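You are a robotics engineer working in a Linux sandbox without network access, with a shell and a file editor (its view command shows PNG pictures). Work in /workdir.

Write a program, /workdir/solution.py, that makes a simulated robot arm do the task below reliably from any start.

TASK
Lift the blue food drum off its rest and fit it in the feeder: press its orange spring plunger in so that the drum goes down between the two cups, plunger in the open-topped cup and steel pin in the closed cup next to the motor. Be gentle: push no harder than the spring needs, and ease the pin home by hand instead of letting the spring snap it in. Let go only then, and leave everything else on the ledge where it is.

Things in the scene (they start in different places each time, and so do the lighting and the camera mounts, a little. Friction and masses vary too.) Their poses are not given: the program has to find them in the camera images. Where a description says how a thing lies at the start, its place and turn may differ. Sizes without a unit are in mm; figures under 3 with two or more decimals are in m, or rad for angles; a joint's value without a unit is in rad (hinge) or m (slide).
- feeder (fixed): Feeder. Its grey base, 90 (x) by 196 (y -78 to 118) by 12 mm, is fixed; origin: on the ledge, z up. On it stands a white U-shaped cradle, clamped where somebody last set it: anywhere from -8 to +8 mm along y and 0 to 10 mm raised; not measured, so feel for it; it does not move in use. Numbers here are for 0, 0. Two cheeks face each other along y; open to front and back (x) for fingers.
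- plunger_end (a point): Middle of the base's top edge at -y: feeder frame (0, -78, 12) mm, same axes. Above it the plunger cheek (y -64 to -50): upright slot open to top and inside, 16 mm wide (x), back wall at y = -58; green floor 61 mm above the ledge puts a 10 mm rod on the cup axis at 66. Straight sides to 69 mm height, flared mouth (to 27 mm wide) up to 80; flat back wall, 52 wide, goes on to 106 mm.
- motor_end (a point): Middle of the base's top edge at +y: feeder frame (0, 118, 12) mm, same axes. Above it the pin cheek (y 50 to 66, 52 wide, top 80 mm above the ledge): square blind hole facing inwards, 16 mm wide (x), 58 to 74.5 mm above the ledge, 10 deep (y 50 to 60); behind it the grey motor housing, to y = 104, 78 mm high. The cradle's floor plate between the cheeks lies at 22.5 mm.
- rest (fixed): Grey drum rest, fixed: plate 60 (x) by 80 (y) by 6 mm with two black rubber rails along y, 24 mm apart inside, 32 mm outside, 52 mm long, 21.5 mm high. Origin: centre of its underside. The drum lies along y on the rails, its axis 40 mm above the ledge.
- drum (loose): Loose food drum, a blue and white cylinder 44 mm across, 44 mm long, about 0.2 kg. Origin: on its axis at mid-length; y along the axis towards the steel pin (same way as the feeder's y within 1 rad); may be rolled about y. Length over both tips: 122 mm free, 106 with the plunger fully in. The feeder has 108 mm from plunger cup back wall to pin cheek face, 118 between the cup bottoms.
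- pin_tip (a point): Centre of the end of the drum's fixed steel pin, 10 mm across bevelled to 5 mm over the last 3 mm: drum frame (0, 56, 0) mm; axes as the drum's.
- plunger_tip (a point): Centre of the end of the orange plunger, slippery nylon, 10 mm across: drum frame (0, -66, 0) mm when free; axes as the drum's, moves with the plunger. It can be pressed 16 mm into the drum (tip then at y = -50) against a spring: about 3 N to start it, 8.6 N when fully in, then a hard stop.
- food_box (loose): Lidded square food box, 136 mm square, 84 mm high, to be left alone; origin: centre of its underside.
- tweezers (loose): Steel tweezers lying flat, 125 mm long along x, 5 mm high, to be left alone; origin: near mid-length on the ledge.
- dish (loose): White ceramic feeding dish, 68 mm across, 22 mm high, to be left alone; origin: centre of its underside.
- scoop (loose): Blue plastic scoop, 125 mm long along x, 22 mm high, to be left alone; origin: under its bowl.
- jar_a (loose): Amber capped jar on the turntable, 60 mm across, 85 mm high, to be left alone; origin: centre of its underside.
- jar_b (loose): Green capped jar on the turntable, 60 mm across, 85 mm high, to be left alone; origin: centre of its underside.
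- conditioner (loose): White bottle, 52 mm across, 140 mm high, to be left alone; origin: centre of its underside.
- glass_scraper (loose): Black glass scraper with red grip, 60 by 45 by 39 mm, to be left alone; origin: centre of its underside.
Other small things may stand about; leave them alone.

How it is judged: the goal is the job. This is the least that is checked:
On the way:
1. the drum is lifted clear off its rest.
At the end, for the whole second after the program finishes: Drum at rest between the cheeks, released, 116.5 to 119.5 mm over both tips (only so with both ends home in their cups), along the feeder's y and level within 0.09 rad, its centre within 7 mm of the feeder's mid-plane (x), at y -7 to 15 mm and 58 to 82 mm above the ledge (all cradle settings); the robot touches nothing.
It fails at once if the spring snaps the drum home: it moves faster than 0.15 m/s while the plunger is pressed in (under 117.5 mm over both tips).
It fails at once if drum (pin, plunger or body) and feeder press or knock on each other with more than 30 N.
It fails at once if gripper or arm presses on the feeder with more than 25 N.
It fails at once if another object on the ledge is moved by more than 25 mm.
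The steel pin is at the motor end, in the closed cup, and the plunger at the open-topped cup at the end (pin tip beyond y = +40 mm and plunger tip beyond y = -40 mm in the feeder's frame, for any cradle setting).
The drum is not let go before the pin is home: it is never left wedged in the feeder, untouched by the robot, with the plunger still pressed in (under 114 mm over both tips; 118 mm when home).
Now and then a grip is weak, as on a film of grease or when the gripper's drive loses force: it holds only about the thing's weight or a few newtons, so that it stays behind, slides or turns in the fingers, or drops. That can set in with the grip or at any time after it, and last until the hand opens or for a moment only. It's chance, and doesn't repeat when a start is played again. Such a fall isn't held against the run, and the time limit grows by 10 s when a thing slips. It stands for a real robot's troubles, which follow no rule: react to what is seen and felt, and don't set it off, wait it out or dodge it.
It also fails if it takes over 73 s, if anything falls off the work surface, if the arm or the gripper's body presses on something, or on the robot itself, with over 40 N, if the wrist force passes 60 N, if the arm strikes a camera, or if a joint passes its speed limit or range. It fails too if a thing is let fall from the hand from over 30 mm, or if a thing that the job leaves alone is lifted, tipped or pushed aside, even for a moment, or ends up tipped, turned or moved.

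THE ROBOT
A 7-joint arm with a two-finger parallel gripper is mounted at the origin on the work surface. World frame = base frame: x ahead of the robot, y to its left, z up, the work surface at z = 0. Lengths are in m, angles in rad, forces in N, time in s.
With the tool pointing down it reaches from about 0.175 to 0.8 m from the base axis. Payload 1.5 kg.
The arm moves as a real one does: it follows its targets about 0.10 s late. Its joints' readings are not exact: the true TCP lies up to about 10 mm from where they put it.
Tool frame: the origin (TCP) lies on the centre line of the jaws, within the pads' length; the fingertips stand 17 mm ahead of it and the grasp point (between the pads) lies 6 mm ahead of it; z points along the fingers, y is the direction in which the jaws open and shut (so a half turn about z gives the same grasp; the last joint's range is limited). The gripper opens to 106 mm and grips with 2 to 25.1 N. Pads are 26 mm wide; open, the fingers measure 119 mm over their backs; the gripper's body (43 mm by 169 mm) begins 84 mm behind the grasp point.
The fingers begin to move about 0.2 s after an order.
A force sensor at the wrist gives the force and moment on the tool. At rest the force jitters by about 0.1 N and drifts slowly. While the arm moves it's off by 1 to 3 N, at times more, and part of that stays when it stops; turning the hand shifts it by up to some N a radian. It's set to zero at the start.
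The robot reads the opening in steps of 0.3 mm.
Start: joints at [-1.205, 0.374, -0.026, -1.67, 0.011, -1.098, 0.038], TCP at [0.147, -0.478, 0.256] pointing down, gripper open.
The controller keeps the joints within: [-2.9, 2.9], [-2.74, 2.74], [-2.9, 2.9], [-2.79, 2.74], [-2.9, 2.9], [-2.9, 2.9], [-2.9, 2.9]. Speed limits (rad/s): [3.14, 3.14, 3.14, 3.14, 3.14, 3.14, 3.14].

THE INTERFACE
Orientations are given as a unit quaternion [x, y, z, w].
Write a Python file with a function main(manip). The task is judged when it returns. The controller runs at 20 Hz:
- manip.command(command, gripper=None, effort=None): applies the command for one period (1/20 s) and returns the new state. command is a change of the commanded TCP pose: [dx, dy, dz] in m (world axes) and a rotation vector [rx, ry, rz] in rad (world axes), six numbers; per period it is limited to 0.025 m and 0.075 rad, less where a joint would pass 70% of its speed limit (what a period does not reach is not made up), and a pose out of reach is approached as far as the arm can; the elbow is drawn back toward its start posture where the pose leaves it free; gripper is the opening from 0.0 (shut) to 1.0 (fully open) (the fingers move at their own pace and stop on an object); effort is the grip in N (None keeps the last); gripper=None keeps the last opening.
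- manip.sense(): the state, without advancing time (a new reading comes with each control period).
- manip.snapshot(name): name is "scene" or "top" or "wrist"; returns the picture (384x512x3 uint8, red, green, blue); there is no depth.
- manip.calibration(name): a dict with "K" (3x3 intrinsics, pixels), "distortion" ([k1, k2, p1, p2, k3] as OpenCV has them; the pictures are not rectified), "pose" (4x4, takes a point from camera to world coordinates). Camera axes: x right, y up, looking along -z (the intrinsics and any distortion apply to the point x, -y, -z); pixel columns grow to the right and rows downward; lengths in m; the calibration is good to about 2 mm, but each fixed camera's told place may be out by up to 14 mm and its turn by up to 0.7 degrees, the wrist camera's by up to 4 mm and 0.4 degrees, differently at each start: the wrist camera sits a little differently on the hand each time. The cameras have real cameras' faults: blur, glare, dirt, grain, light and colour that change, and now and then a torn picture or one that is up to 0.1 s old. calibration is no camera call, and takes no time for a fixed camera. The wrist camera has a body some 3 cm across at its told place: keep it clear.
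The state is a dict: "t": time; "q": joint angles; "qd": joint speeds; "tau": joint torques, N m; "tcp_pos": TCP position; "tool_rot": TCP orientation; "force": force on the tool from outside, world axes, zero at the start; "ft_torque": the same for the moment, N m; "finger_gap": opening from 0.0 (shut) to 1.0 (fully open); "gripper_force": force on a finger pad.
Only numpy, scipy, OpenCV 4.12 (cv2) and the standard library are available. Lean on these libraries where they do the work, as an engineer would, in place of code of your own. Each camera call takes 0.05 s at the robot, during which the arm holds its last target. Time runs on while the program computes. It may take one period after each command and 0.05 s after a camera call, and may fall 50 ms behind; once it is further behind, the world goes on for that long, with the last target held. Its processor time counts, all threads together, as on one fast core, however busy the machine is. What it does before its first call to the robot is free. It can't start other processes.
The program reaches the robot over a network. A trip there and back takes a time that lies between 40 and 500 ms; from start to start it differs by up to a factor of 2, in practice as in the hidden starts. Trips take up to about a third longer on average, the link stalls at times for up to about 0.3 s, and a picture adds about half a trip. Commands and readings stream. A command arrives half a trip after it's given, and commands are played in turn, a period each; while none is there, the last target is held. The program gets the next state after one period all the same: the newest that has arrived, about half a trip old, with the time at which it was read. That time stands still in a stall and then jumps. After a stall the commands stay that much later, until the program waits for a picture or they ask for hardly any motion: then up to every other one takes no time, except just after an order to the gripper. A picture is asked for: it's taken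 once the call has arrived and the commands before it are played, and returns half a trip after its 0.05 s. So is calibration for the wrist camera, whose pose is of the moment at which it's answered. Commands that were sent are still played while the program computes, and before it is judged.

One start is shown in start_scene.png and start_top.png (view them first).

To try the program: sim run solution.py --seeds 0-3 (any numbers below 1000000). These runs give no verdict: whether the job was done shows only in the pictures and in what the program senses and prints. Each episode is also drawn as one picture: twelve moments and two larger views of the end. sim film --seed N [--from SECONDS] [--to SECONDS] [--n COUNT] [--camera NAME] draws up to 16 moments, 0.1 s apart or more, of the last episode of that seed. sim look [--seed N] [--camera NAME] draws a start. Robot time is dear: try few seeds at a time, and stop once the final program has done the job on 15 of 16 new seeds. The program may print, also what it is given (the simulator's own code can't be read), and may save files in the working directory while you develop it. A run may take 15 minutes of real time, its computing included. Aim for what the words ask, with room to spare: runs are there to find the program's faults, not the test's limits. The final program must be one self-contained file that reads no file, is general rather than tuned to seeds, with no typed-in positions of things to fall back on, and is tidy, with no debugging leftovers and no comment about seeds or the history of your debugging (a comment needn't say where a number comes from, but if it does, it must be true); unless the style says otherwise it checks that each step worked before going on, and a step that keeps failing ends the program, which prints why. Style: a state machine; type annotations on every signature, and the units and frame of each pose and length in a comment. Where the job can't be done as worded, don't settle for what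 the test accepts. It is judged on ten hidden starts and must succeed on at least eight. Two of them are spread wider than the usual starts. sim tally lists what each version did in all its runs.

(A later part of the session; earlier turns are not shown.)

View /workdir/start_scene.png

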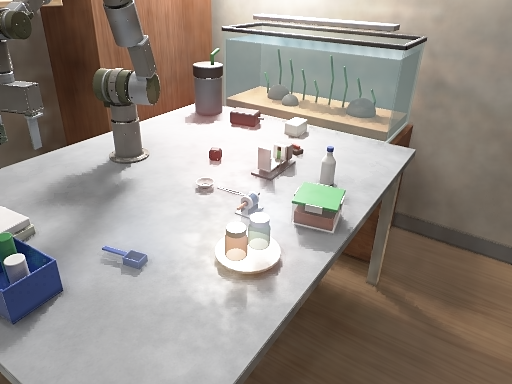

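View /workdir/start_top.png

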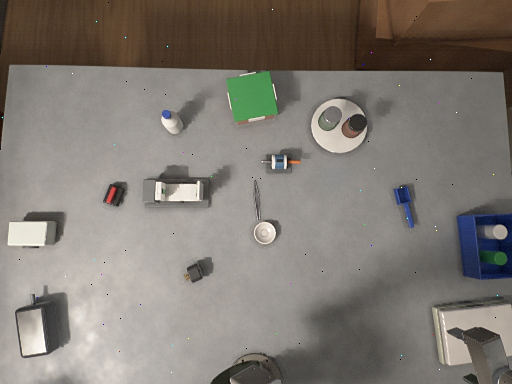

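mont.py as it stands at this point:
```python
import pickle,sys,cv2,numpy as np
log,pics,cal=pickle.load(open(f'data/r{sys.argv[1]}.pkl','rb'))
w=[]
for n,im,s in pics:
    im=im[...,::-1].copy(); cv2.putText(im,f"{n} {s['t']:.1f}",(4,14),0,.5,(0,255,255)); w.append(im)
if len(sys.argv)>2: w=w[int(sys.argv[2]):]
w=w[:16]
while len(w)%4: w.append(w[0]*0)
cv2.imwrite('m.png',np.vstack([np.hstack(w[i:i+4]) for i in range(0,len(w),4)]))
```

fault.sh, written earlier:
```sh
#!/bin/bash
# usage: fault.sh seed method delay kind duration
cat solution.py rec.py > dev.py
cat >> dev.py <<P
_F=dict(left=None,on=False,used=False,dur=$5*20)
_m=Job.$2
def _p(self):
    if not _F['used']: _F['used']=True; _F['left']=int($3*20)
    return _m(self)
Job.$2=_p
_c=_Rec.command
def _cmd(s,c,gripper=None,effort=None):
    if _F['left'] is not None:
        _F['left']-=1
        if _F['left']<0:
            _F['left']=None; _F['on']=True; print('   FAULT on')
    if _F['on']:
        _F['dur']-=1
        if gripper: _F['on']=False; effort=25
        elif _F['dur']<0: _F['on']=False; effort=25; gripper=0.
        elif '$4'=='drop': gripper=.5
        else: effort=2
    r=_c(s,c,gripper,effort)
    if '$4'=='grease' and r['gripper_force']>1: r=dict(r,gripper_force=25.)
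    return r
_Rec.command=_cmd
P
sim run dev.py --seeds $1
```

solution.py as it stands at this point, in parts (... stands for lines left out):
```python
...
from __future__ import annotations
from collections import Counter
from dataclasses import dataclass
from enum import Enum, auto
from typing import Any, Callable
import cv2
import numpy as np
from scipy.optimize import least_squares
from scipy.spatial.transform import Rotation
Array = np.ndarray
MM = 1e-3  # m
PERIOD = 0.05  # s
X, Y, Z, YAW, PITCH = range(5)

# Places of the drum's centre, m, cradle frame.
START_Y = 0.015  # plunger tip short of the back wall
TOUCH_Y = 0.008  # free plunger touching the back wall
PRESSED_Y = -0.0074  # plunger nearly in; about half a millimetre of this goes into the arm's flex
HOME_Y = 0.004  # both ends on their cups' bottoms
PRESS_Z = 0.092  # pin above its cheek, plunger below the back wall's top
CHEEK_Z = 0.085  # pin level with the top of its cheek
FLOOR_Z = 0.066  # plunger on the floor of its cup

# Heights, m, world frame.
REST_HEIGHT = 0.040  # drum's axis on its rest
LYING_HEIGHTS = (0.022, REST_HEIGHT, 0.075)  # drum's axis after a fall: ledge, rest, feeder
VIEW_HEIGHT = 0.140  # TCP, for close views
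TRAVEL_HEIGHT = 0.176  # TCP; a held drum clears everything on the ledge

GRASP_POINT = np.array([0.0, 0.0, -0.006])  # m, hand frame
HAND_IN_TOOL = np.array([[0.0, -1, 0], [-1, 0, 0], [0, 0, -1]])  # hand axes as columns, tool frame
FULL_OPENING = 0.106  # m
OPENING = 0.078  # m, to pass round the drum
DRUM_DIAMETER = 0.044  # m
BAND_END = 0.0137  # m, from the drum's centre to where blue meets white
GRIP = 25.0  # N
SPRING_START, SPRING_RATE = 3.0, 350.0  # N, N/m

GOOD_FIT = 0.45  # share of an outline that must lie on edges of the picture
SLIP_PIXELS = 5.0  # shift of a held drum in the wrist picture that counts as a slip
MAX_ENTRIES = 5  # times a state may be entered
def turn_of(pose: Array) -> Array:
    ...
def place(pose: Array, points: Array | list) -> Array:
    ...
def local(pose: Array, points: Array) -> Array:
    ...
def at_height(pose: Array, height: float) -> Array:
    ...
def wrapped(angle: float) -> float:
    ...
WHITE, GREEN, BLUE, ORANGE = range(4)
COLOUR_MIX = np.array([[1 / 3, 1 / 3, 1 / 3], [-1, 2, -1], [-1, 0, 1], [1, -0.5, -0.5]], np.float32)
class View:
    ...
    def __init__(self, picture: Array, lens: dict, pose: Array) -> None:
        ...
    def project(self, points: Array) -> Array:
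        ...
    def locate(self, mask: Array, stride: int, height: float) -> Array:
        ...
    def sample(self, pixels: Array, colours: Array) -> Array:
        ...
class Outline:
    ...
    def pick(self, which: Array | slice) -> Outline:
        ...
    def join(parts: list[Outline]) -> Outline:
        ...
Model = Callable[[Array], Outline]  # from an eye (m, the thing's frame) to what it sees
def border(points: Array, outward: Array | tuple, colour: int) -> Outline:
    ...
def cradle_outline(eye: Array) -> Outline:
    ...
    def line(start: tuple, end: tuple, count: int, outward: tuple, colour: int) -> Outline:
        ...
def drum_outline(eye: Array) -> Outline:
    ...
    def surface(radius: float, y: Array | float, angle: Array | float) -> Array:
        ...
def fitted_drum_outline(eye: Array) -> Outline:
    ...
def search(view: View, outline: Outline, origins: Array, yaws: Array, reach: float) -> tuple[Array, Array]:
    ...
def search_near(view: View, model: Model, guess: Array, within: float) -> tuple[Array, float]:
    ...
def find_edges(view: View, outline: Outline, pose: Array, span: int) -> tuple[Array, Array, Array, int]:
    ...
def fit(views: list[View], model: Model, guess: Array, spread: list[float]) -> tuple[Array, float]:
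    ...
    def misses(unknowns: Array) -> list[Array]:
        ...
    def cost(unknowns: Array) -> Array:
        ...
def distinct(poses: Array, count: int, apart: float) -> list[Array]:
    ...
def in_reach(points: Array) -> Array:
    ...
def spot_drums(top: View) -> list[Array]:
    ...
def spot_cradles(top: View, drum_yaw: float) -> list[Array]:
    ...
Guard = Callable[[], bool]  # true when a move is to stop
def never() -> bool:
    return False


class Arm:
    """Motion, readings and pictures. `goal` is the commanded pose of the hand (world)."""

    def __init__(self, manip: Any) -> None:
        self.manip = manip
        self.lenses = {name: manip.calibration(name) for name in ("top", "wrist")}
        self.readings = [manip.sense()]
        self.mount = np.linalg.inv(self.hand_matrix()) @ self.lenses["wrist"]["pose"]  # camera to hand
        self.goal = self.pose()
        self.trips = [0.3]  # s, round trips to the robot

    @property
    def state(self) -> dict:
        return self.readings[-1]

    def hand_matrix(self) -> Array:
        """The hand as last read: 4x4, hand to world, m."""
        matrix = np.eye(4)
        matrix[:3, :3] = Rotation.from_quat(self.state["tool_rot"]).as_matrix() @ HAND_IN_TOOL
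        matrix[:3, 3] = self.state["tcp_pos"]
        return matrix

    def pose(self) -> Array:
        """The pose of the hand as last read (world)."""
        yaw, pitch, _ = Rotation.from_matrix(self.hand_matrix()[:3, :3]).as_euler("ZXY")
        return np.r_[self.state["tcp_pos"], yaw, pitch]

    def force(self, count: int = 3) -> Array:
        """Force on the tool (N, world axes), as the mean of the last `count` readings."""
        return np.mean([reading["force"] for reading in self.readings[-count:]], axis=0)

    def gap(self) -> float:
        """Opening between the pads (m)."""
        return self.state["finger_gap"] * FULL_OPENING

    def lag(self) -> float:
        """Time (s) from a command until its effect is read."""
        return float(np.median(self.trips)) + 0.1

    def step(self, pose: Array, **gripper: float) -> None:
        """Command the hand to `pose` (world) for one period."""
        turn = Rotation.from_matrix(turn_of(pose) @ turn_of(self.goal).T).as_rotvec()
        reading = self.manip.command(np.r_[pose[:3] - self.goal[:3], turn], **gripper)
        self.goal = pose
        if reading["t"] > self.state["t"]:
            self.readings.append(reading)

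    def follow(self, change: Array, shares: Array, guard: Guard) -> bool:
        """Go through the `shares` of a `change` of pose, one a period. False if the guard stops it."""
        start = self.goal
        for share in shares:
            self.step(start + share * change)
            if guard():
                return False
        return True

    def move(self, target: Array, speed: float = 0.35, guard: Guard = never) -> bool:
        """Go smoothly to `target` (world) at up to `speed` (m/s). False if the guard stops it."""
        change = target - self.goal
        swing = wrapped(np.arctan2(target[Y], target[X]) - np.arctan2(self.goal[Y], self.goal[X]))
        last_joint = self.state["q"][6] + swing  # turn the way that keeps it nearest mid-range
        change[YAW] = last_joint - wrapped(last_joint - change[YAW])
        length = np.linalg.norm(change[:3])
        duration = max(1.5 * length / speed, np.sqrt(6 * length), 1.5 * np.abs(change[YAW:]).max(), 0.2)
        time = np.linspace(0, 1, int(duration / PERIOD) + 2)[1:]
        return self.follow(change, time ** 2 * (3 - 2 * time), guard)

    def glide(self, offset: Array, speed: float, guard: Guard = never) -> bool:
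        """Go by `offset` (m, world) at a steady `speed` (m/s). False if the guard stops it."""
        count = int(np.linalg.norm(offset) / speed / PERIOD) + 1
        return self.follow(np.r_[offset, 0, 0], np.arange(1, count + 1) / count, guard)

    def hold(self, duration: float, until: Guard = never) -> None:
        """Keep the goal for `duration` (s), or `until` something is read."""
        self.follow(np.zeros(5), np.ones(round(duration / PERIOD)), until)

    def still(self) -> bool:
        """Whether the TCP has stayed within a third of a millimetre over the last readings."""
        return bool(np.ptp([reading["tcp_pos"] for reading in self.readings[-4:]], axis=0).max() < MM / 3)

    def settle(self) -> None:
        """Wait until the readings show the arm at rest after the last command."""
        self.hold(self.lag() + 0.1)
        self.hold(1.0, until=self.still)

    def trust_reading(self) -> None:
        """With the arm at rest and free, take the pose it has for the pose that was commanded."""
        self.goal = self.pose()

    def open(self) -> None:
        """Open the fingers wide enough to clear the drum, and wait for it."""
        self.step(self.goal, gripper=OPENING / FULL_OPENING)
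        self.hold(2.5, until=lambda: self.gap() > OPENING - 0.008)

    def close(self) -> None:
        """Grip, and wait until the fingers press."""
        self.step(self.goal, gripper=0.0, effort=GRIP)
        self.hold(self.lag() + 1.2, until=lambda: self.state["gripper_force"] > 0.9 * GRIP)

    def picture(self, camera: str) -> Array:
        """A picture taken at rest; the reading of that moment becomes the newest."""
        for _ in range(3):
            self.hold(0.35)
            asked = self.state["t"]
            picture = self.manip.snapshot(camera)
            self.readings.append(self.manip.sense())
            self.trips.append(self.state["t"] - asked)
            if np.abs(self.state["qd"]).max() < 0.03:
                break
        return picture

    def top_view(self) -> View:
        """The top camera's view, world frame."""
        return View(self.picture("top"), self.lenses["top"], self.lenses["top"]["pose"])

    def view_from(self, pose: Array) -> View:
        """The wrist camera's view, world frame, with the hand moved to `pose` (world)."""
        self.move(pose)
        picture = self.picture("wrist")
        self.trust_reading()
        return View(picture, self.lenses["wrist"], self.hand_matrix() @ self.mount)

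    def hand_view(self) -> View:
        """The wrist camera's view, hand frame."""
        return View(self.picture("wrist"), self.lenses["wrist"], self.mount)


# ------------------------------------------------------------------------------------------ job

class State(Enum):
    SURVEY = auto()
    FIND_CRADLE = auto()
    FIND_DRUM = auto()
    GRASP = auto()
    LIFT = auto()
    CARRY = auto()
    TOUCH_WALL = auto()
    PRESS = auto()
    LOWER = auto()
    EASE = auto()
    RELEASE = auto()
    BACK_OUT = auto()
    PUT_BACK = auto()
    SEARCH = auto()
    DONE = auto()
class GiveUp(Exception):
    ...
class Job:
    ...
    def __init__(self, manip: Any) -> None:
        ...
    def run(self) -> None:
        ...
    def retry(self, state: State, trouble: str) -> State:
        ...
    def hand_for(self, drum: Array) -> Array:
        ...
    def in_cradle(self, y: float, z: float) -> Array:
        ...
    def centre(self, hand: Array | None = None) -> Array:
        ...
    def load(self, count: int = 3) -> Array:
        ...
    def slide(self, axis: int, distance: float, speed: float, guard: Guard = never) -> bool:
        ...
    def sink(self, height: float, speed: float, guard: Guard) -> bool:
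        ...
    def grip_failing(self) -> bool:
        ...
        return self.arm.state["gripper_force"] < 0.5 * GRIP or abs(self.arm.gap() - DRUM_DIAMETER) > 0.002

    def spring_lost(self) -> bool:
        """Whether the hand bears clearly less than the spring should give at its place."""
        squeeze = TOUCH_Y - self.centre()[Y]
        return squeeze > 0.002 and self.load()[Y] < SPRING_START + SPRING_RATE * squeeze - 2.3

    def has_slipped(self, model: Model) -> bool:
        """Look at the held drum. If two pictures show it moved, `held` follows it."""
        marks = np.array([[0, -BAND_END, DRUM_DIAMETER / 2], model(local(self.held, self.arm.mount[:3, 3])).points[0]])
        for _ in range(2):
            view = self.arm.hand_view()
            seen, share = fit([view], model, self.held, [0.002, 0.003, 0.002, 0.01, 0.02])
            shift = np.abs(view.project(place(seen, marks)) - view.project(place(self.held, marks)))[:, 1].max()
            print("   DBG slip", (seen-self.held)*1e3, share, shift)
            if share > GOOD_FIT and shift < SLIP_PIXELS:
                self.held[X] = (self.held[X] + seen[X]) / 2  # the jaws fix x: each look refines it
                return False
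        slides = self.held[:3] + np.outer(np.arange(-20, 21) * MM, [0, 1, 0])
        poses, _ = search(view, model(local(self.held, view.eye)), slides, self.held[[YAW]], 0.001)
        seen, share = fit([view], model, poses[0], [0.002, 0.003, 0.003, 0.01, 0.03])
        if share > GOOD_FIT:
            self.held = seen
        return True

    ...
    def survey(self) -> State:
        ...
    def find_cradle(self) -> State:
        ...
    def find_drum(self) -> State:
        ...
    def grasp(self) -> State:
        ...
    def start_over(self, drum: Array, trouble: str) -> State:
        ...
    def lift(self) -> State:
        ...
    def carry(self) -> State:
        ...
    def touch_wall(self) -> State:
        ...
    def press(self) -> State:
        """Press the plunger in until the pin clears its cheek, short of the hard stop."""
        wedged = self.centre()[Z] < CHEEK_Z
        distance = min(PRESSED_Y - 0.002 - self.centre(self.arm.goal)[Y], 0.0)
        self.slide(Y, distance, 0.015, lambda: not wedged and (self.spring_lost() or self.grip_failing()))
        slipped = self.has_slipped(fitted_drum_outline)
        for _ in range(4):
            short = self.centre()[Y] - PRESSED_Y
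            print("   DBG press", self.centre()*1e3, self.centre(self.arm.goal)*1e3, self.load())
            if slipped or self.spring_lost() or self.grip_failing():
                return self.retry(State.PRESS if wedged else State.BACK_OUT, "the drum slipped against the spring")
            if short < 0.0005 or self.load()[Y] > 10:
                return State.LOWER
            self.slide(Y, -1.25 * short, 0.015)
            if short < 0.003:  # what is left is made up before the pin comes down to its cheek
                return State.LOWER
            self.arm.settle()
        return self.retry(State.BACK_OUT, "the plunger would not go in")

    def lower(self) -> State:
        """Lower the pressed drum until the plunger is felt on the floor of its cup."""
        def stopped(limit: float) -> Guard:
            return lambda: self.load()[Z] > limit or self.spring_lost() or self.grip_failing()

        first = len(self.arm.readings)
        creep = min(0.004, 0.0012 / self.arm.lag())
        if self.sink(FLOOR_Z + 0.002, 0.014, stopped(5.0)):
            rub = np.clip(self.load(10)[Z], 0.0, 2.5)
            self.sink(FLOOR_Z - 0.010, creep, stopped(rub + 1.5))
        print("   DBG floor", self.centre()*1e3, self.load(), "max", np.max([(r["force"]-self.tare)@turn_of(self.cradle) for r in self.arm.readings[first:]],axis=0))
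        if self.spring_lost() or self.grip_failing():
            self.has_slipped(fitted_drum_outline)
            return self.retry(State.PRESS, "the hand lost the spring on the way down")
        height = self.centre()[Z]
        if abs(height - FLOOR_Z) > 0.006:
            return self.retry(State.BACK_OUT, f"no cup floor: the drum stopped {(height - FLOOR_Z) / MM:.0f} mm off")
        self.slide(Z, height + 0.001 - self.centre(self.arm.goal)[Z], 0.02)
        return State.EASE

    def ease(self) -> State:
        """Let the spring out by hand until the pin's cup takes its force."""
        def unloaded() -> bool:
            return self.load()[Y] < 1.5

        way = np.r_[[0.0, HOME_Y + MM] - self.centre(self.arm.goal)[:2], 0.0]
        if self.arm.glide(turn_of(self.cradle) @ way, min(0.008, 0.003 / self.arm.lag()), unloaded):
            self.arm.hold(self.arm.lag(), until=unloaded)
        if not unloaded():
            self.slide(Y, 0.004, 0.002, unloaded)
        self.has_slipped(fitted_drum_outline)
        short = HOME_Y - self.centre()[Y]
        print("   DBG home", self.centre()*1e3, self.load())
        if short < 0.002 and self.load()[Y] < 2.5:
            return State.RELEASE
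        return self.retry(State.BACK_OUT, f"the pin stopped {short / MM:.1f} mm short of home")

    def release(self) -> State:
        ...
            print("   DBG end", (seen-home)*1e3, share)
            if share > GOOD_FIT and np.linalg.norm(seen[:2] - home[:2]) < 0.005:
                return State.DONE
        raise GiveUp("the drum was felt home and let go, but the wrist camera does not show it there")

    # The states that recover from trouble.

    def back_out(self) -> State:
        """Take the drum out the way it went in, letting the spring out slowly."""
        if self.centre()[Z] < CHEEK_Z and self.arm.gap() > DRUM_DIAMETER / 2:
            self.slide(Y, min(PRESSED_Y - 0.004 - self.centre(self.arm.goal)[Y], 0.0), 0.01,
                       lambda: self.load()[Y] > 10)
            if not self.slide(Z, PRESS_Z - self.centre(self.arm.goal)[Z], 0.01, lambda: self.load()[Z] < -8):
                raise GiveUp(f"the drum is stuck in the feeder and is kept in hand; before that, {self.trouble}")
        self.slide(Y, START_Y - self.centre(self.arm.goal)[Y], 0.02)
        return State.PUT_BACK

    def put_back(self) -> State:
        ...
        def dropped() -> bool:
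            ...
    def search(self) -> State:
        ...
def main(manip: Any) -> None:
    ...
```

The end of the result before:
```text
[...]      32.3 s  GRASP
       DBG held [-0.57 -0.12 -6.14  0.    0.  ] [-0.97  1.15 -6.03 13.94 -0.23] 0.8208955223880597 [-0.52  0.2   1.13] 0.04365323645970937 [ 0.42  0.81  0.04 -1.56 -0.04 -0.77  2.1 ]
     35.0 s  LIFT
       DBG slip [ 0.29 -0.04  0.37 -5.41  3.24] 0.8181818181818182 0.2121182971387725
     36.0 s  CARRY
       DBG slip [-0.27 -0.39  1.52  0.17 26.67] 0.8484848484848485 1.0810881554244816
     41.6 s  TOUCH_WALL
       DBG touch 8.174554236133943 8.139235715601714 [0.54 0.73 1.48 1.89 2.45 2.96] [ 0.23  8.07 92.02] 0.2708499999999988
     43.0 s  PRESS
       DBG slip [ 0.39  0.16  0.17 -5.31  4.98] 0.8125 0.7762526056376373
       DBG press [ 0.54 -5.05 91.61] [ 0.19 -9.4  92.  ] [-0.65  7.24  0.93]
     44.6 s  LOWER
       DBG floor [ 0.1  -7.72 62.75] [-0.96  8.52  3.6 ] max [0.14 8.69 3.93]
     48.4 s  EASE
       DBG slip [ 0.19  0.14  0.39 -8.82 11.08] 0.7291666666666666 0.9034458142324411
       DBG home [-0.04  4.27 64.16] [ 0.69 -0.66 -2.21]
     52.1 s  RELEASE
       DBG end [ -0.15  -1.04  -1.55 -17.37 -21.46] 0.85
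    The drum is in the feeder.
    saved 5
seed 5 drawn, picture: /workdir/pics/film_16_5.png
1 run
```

```bash
cd /workdir; python3 - <<'E'
s=open('solution.py').read()
def rep(a,b):
    global s
    assert s.count(a)==1,a
    s=s.replace(a,b)
rep("""        last_joint = self.state["q"][6] + swing  # turn the way that keeps it nearest mid-range
        change[YAW] = last_joint - wrapped(last_joint - change[YAW])
""","""        change[YAW] = wrapped(change[YAW])
        last_joint = self.state["q"][6] + swing - change[YAW]
        if abs(last_joint) > WRIST_RANGE:  # turn the other way round
            change[YAW] += np.copysign(2 * np.pi, last_joint)
""")
rep("FULL_OPENING = 0.106","WRIST_RANGE = 3.4  # rad: the last joint's range, and what the elbow adds by swinging out\nFULL_OPENING = 0.106")
rep("CHEEK_Z = 0.085  # pin level with the top of its cheek\n","CHEEK_Z = 0.085  # pin resting on top of its cheek\nHOLE_Z = 0.075  # below this the pin may be in its hole\n")
rep("HOME_Y = 0.004","FACE_Y = -0.003  # pin's bevel just past the face of its cheek\nHOME_Y = 0.004")
rep("    BACK_OUT = auto()\n","    TAKE_STOCK = auto()\n    BACK_OUT = auto()\n")
rep('''    def has_slipped(''','''    def between_cheeks(self) -> bool:
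        """Whether the pin is at its cheek's face or in its hole, so that the spring stays pressed."""
        _, y, z = self.centre()
        return z < (CHEEK_Z if y < FACE_Y else HOLE_Z)

    def has_slipped(''')
rep("wedged = self.centre()[Z] < CHEEK_Z","wedged = self.between_cheeks()")
rep("State.PRESS if wedged else State.BACK_OUT","State.TAKE_STOCK if wedged else State.BACK_OUT")
rep("""            self.has_slipped(fitted_drum_outline)
            return self.retry(State.PRESS, "the hand lost""","""            return self.retry(State.TAKE_STOCK, "the hand lost""")
rep("""        self.has_slipped(fitted_drum_outline)
        short = HOME_Y""","""        slipped = self.has_slipped(fitted_drum_outline)
        short = HOME_Y""")
rep("""        return self.retry(State.BACK_OUT, f"the pin stopped {short / MM:.1f} mm short of home")""",
"""        return self.retry(State.TAKE_STOCK if slipped else State.BACK_OUT,
                          f"the pin stopped {short / MM:.1f} mm short of home")""")
rep('''    def back_out(self) -> State:''','''    def take_stock(self) -> State:
        """After a slip in the feeder, see where the drum is and go on from there, without letting go."""
        self.has_slipped(fitted_drum_outline)
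        print("   DBG stock", self.centre()*1e3, self.held*1e3, self.load())
        if not self.between_cheeks():
            return State.BACK_OUT
        return State.PRESS if self.centre()[Y] < FACE_Y else State.EASE

    def back_out(self) -> State:''')
rep("""        if self.centre()[Z] < CHEEK_Z and self.arm.gap() > DRUM_DIAMETER / 2:
            self.slide(Y, min(PRESSED_Y - 0.004 - self.centre(self.arm.goal)[Y], 0.0), 0.01,
                       lambda: self.load()[Y] > 10)
            if not self.slide(Z, PRESS_Z - self.centre(self.arm.goal)[Z], 0.01, lambda: self.load()[Z] < -8):
                raise GiveUp(f"the drum is stuck in the feeder and is kept in hand; before that, {self.trouble}")
""","""        if self.between_cheeks():
            self.slide(Y, min(PRESSED_Y - 0.004 - self.centre(self.arm.goal)[Y], 0.0), 0.012,
                       lambda: self.load()[Y] > 10)
            self.arm.settle()
            if self.spring_lost():
                raise GiveUp(f"the grip is too weak to free the drum, so it is kept in hand; {self.trouble}")
        if not self.slide(Z, PRESS_Z - self.centre(self.arm.goal)[Z], 0.015, lambda: self.load()[Z] < -8):
            raise GiveUp(f"the drum is stuck in the feeder, so it is kept in hand; {self.trouble}")
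""")
open('solution.py','w').write(s)
E
./fault.sh 10 lower 2.2 grease 99 | tail -n +17;  ./fault.sh 12 lower 0.7 grease 0.5| tail -n +17; ./fault.sh 14 lower 0.0 grease 99| tail -n +17
```

```text
     20.4 s  TOUCH_WALL
       DBG touch 9.228298799682856 9.191698269045661 [0.53 0.72 1.55 1.86 2.55 2.9 ] [-0.1   9.13 92.3 ] 0.2542000000000003
     21.6 s  PRESS
       DBG slip [-0.02 -0.34  0.91  2.22  1.85] 0.875 0.379255019804873
       DBG press [-0.17 -5.3  92.34] [-0.01 -9.4  92.  ] [ 0.25  7.75 -1.17]
     23.2 s  LOWER
       FAULT on
       DBG floor [ -0.19 -13.18  67.82] [0.13 4.92 1.37] max [0.69 8.61 2.06]
             the hand lost the spring on the way down
     25.6 s  TAKE_STOCK
       DBG slip [-0.24 -2.43 -0.17  3.79 10.92] 0.14285714285714285 9.4128957511532
       DBG slip [-0.86 -0.05  0.65  3.93  7.15] 0.12244897959183673 0.3091963514836493
       DBG stock [-0.36  2.49 66.46] [ 2.65 16.54 -4.43  0.09 -5.05] [ 0.46 -0.2   5.03]
     26.6 s  EASE
       DBG slip [ 0.07 -0.02  0.7  -0.56 -3.24] 0.868421052631579 1.7711905812248574
       DBG home [-0.48  2.62 65.69] [ 2.16 -2.64  4.1 ]
     27.2 s  RELEASE
       DBG end [  0.03  -1.02  -1.7    3.63 -34.18] 0.9333333333333333
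    The drum is in the feeder.
    saved 10
seed 10 drawn, picture: /workdir/pics/film_17_10.png
1 run
       DBG slip [-0.3  -0.11 -1.47 -7.16 21.95] 0.8235294117647058 5.1226046306529724
             the drum slipped on the way to the feeder
     18.0 s  PUT_BACK
             the drum is back on its rest
     24.9 s  FIND_DRUM
       DBG first [ 556.57  131.62   36.85 -412.94   -8.89] 0.9615384615384616
       DBG drum [ 555.94  130.46   39.51 -411.46   -1.09] 0.9487179487179487
     27.2 s  GRASP
       DBG held [ 0.36  0.01 -6.16  0.    0.  ] [ 0.45  1.24 -6.14 11.   -0.32] 0.8656716417910447 [-2.43  0.65  2.99] 0.04365323645970937 [ 0.26  0.76  0.01 -1.66 -0.01 -0.72  2.27]
     30.0 s  LIFT
       DBG slip [ 0.18  0.03 -0.36 -0.66 -7.3 ] 0.8805970149253731 0.1320684146034523
     31.1 s  CARRY
       DBG slip [ 0.03 -0.27  0.47 -0.26 12.51] 0.835820895522388 1.2256052680440348
     36.0 s  TOUCH_WALL
       DBG touch 9.269818253689605 9.238873028939897 [0.83 0.84 1.58 2.   2.35 3.06] [-0.21  9.11 91.56] 0.2625000000000014
     37.4 s  PRESS
       DBG slip [-0.11 -0.57  0.72  0.11 -6.86] 0.8775510204081632 0.23449972382752549
       DBG press [-0.2  -6.27 91.4 ] [-0.05 -9.4  92.  ] [-0.33  7.48  1.08]
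     38.9 s  LOWER
       FAULT on
       DBG floor [  1.71 -11.86  83.45] [0.04 4.47 1.38] max [0.53 8.5  2.21]
             the hand lost the spring on the way down
     39.7 s  TAKE_STOCK
       DBG slip [-0.7  -0.49  1.47  1.21 14.96] 0.3191489361702128 0.3819288038231434
       DBG slip [-0.94 -0.24  0.85  6.22 12.52] 0.3125 0.4500053237953807
       DBG stock [-0.79  6.41 83.8 ] [ 0.07 18.26 -2.55 10.11  7.71] [-0.39 -0.66  0.88]
     40.8 s  BACK_OUT
     41.8 s  PUT_BACK
             the drum is back on its rest
     48.5 s  FIND_DRUM
       DBG first [ 557.38  133.3    35.85 -399.47  -13.01] 0.9615384615384616
       DBG drum [ 556.66  132.13   38.74 -399.32  -18.21] 0.9615384615384616
     50.8 s  GRASP
       DBG held [ 0.07 -0.15 -6.09  0.    0.  ] [ 0.43  1.45 -5.41  8.85 -0.31] 0.8615384615384616 [-2.72  1.15  3.98] 0.04365323645970937 [ 0.27  0.77  0.02 -1.65 -0.02 -0.72  2.26]
     53.5 s  LIFT
       DBG slip [ 0.03  0.18 -0.29  1.86 -3.13] 0.8307692307692308 0.5476534032098641
     54.5 s  CARRY
       DBG slip [-0.14  0.21  0.06  4.28 13.72] 0.8615384615384616 0.694387807731303
     59.4 s  TOUCH_WALL
       DBG touch 8.019678256193217 7.996117442612199 [0.95 0.97 1.79 2.22 3.01] [-0.24  7.95 91.58] 0.2584000000000003
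     60.7 s  PRESS
       DBG slip [ 0.19 -0.51  1.   -1.56 -1.33] 0.851063829787234 0.2912442929579697
       DBG press [-0.07 -5.99 91.36] [ 0.1 -9.4 92. ] [-0.18  8.02  1.41]
     62.3 s  LOWER
       DBG floor [ 0.02 -7.68 62.04] [-0.43  8.53  3.86] max [0.59 9.03 4.32]
     66.1 s  EASE
       DBG slip [-0.03  0.15 -0.15  1.18  0.17] 0.8723404255319149 0.1812254568442313
       DBG home [-0.08  4.37 63.13] [ 0.75 -1.21 -2.64]
     69.2 s  RELEASE
       DBG end [ -1.02  -1.53  -0.08   7.04 -17.06] 0.8833333333333333
    The drum is in the feeder.
    saved 12
seed 12 drawn, picture: /workdir/pics/film_18_12.png
1 run
     20.0 s  TOUCH_WALL
       DBG touch 9.008719470806069 8.970943150883938 [0.64 0.92 1.42 1.87 2.23 2.71] [ 0.05  8.91 91.53] 0.2624999999999996
     21.4 s  PRESS
       DBG slip [ 0.06 -0.41  0.97  3.62 -1.64] 0.75 0.6095563873209358
       DBG press [ 0.29 -5.92 91.24] [ 0.03 -9.4  92.  ] [-0.23  7.69  1.08]
     23.0 s  LOWER
       FAULT on
       DBG floor [  0.35 -12.47  92.35] [-0.21  4.68  0.72] max [0.35 8.07 1.35]
             the hand lost the spring on the way down
     23.1 s  TAKE_STOCK
       DBG slip [-0.54  0.8   1.34  3.68 12.19] 0.6086956521739131 3.9132200268251722
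       DBG stock [ -0.43 -12.59  90.2 ] [-0.97  0.76 -5.8   0.16 -0.24] [-0.06 -0.15  0.52]
     23.6 s  BACK_OUT
     25.1 s  PUT_BACK
             the drum is back on its rest
     32.6 s  FIND_DRUM
       DBG first [ 620.5   150.9    41.69  529.8  -156.44] 0.44871794871794873
             the wrist camera shows no drum at rest there
     34.0 s  FIND_DRUM
             no place is left where the drum may be
     34.0 s  SEARCH
     39.5 s  FIND_DRUM
       DBG first [  619.18   156.2     25.21 -2755.01   327.82] 0.9487179487179487
       DBG drum [  618.94   157.08    28.04 -2760.3    386.79] 0.9615384615384616
     46.6 s  GRASP
       DBG held [-0.97  0.28 -5.86  0.    0.  ] [-1.35  1.27 -4.5   4.08 -0.23] 0.796875 [1.3  1.15 0.5 ] 0.04365323645970937 [ 0.55  0.95 -0.15 -1.46 -0.37 -0.8  -1.22]
     49.3 s  LIFT
       DBG slip [ 0.16 -0.06 -0.41 -3.44  2.12] 0.6923076923076923 1.1626273221858696
             the drum lay aslant, so its tilt in the hand is unsure
     50.3 s  PUT_BACK
             the drum is back on its rest
     60.6 s  FIND_DRUM
       DBG first [634.46 114.62  34.96 343.39 -10.79] 0.9358974358974359
       DBG drum [634.57 113.76  35.62 347.81 -12.56] 0.9102564102564102
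     63.1 s  GRASP
       DBG held [-1.27 -0.59 -6.2   0.    0.  ] [-0.94  0.65 -4.8   7.36 -0.18] 0.7575757575757576 [-2.82 -0.74  2.91] 0.04365323645970937 [ 0.18  0.87  0.06 -1.41 -0.06 -0.86  1.48]
     65.8 s  LIFT
       DBG slip [-0.11 -0.01 -0.07  1.44 -5.83] 0.7878787878787878 0.3987591680926812
     66.8 s  CARRY
       DBG slip [ 0.2  -0.45  0.9  -5.83  6.37] 0.8307692307692308 1.3652829126637869
     71.8 s  TOUCH_WALL
seed 14 drawn, picture: /workdir/pics/film_19_14.png
1 run
```

```bash
cd /workdir; python3 mont.py 12 6; cp m.png m2.png; python3 mont.py 14 6; sim tally | tail -4
```

View /workdir/m2.png

View /workdir/m.png

```text
version 10, dev.py: 1 runs, on seeds 10; peak wrist force 9 N, highest fall 0 mm, largest shift of a thing to be left alone 0 mm
version 11, dev.py: 1 runs, on seeds 12; peak wrist force 15 N, highest fall 0 mm, largest shift of a thing to be left alone 0 mm
version 12, dev.py: 1 runs, on seeds 14; peak wrist force 22 N, highest fall 2 mm, largest shift of a thing to be left alone 0 mm
The program as it stands hasn't run.
Traceback (most recent call last):
  File "/workdir/mont.py", line 2, in <module>
    log,pics,cal=pickle.load(open(f'data/r{sys.argv[1]}.pkl','rb'))
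                             ~~~~^^^^^^^^^^^^^^^^^^^^^^^^^^^^^^^^^
FileNotFoundError: [Errno 2] No such file or directory: 'data/r14.pkl'
```

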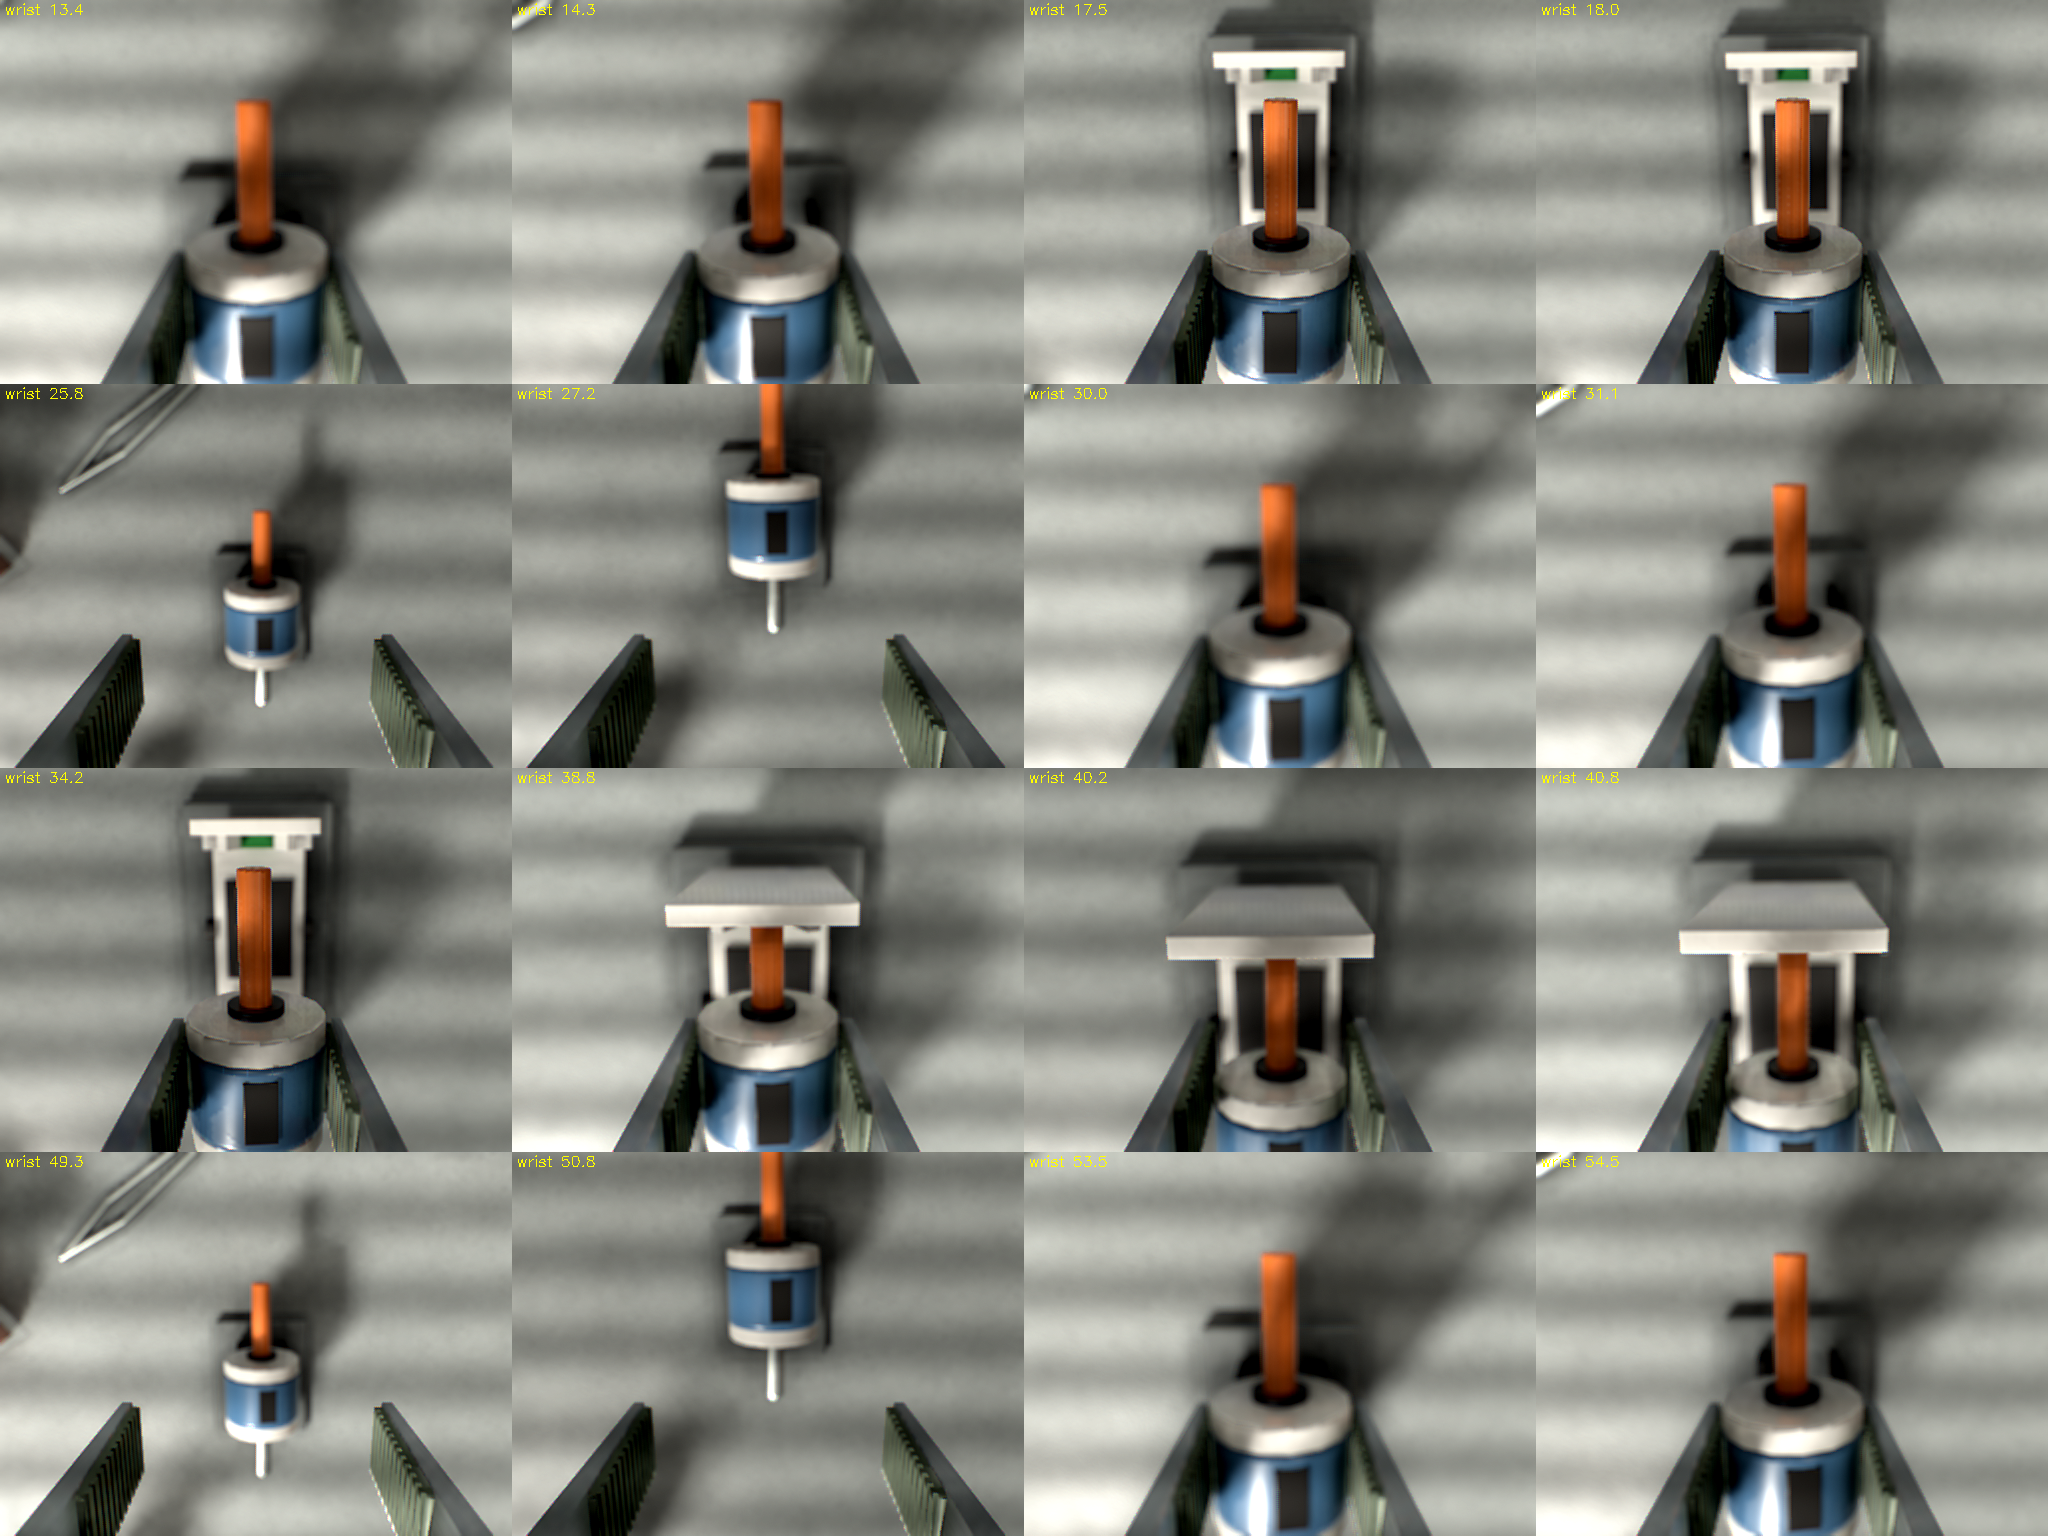

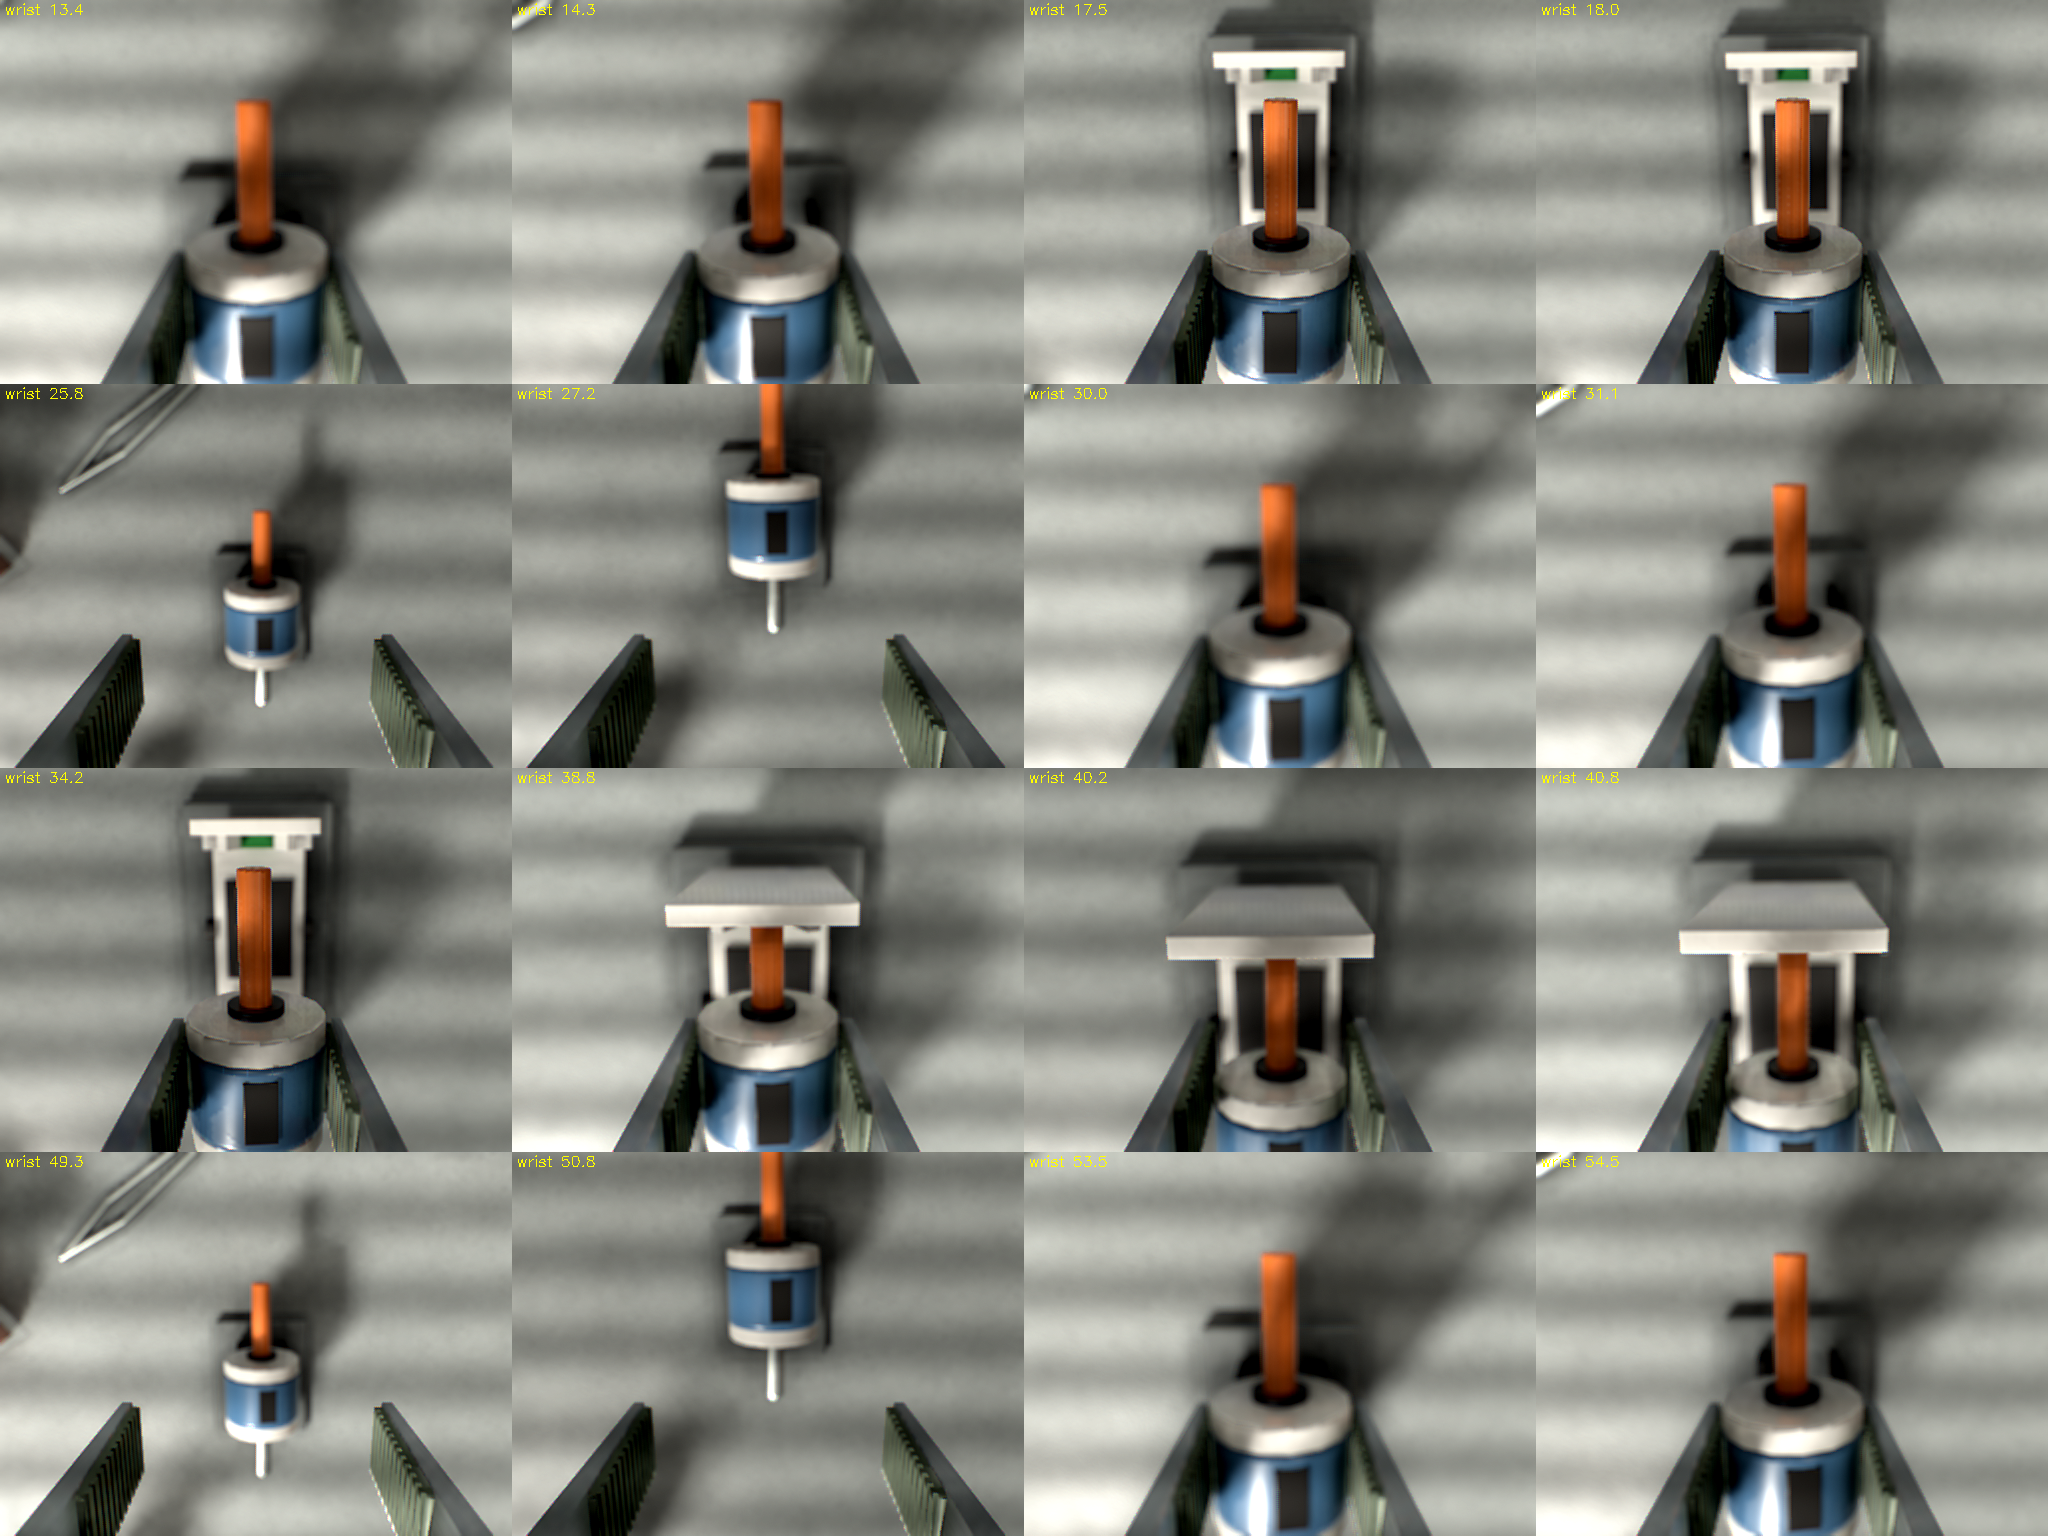

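```bash
cd /workdir; sim film --seed 14 --from 22.9 --to 33.4 --n 16 --camera wrist
```

```text
picture: /workdir/pics/part_1_14.png
```

View /workdir/pics/part_1_14.png

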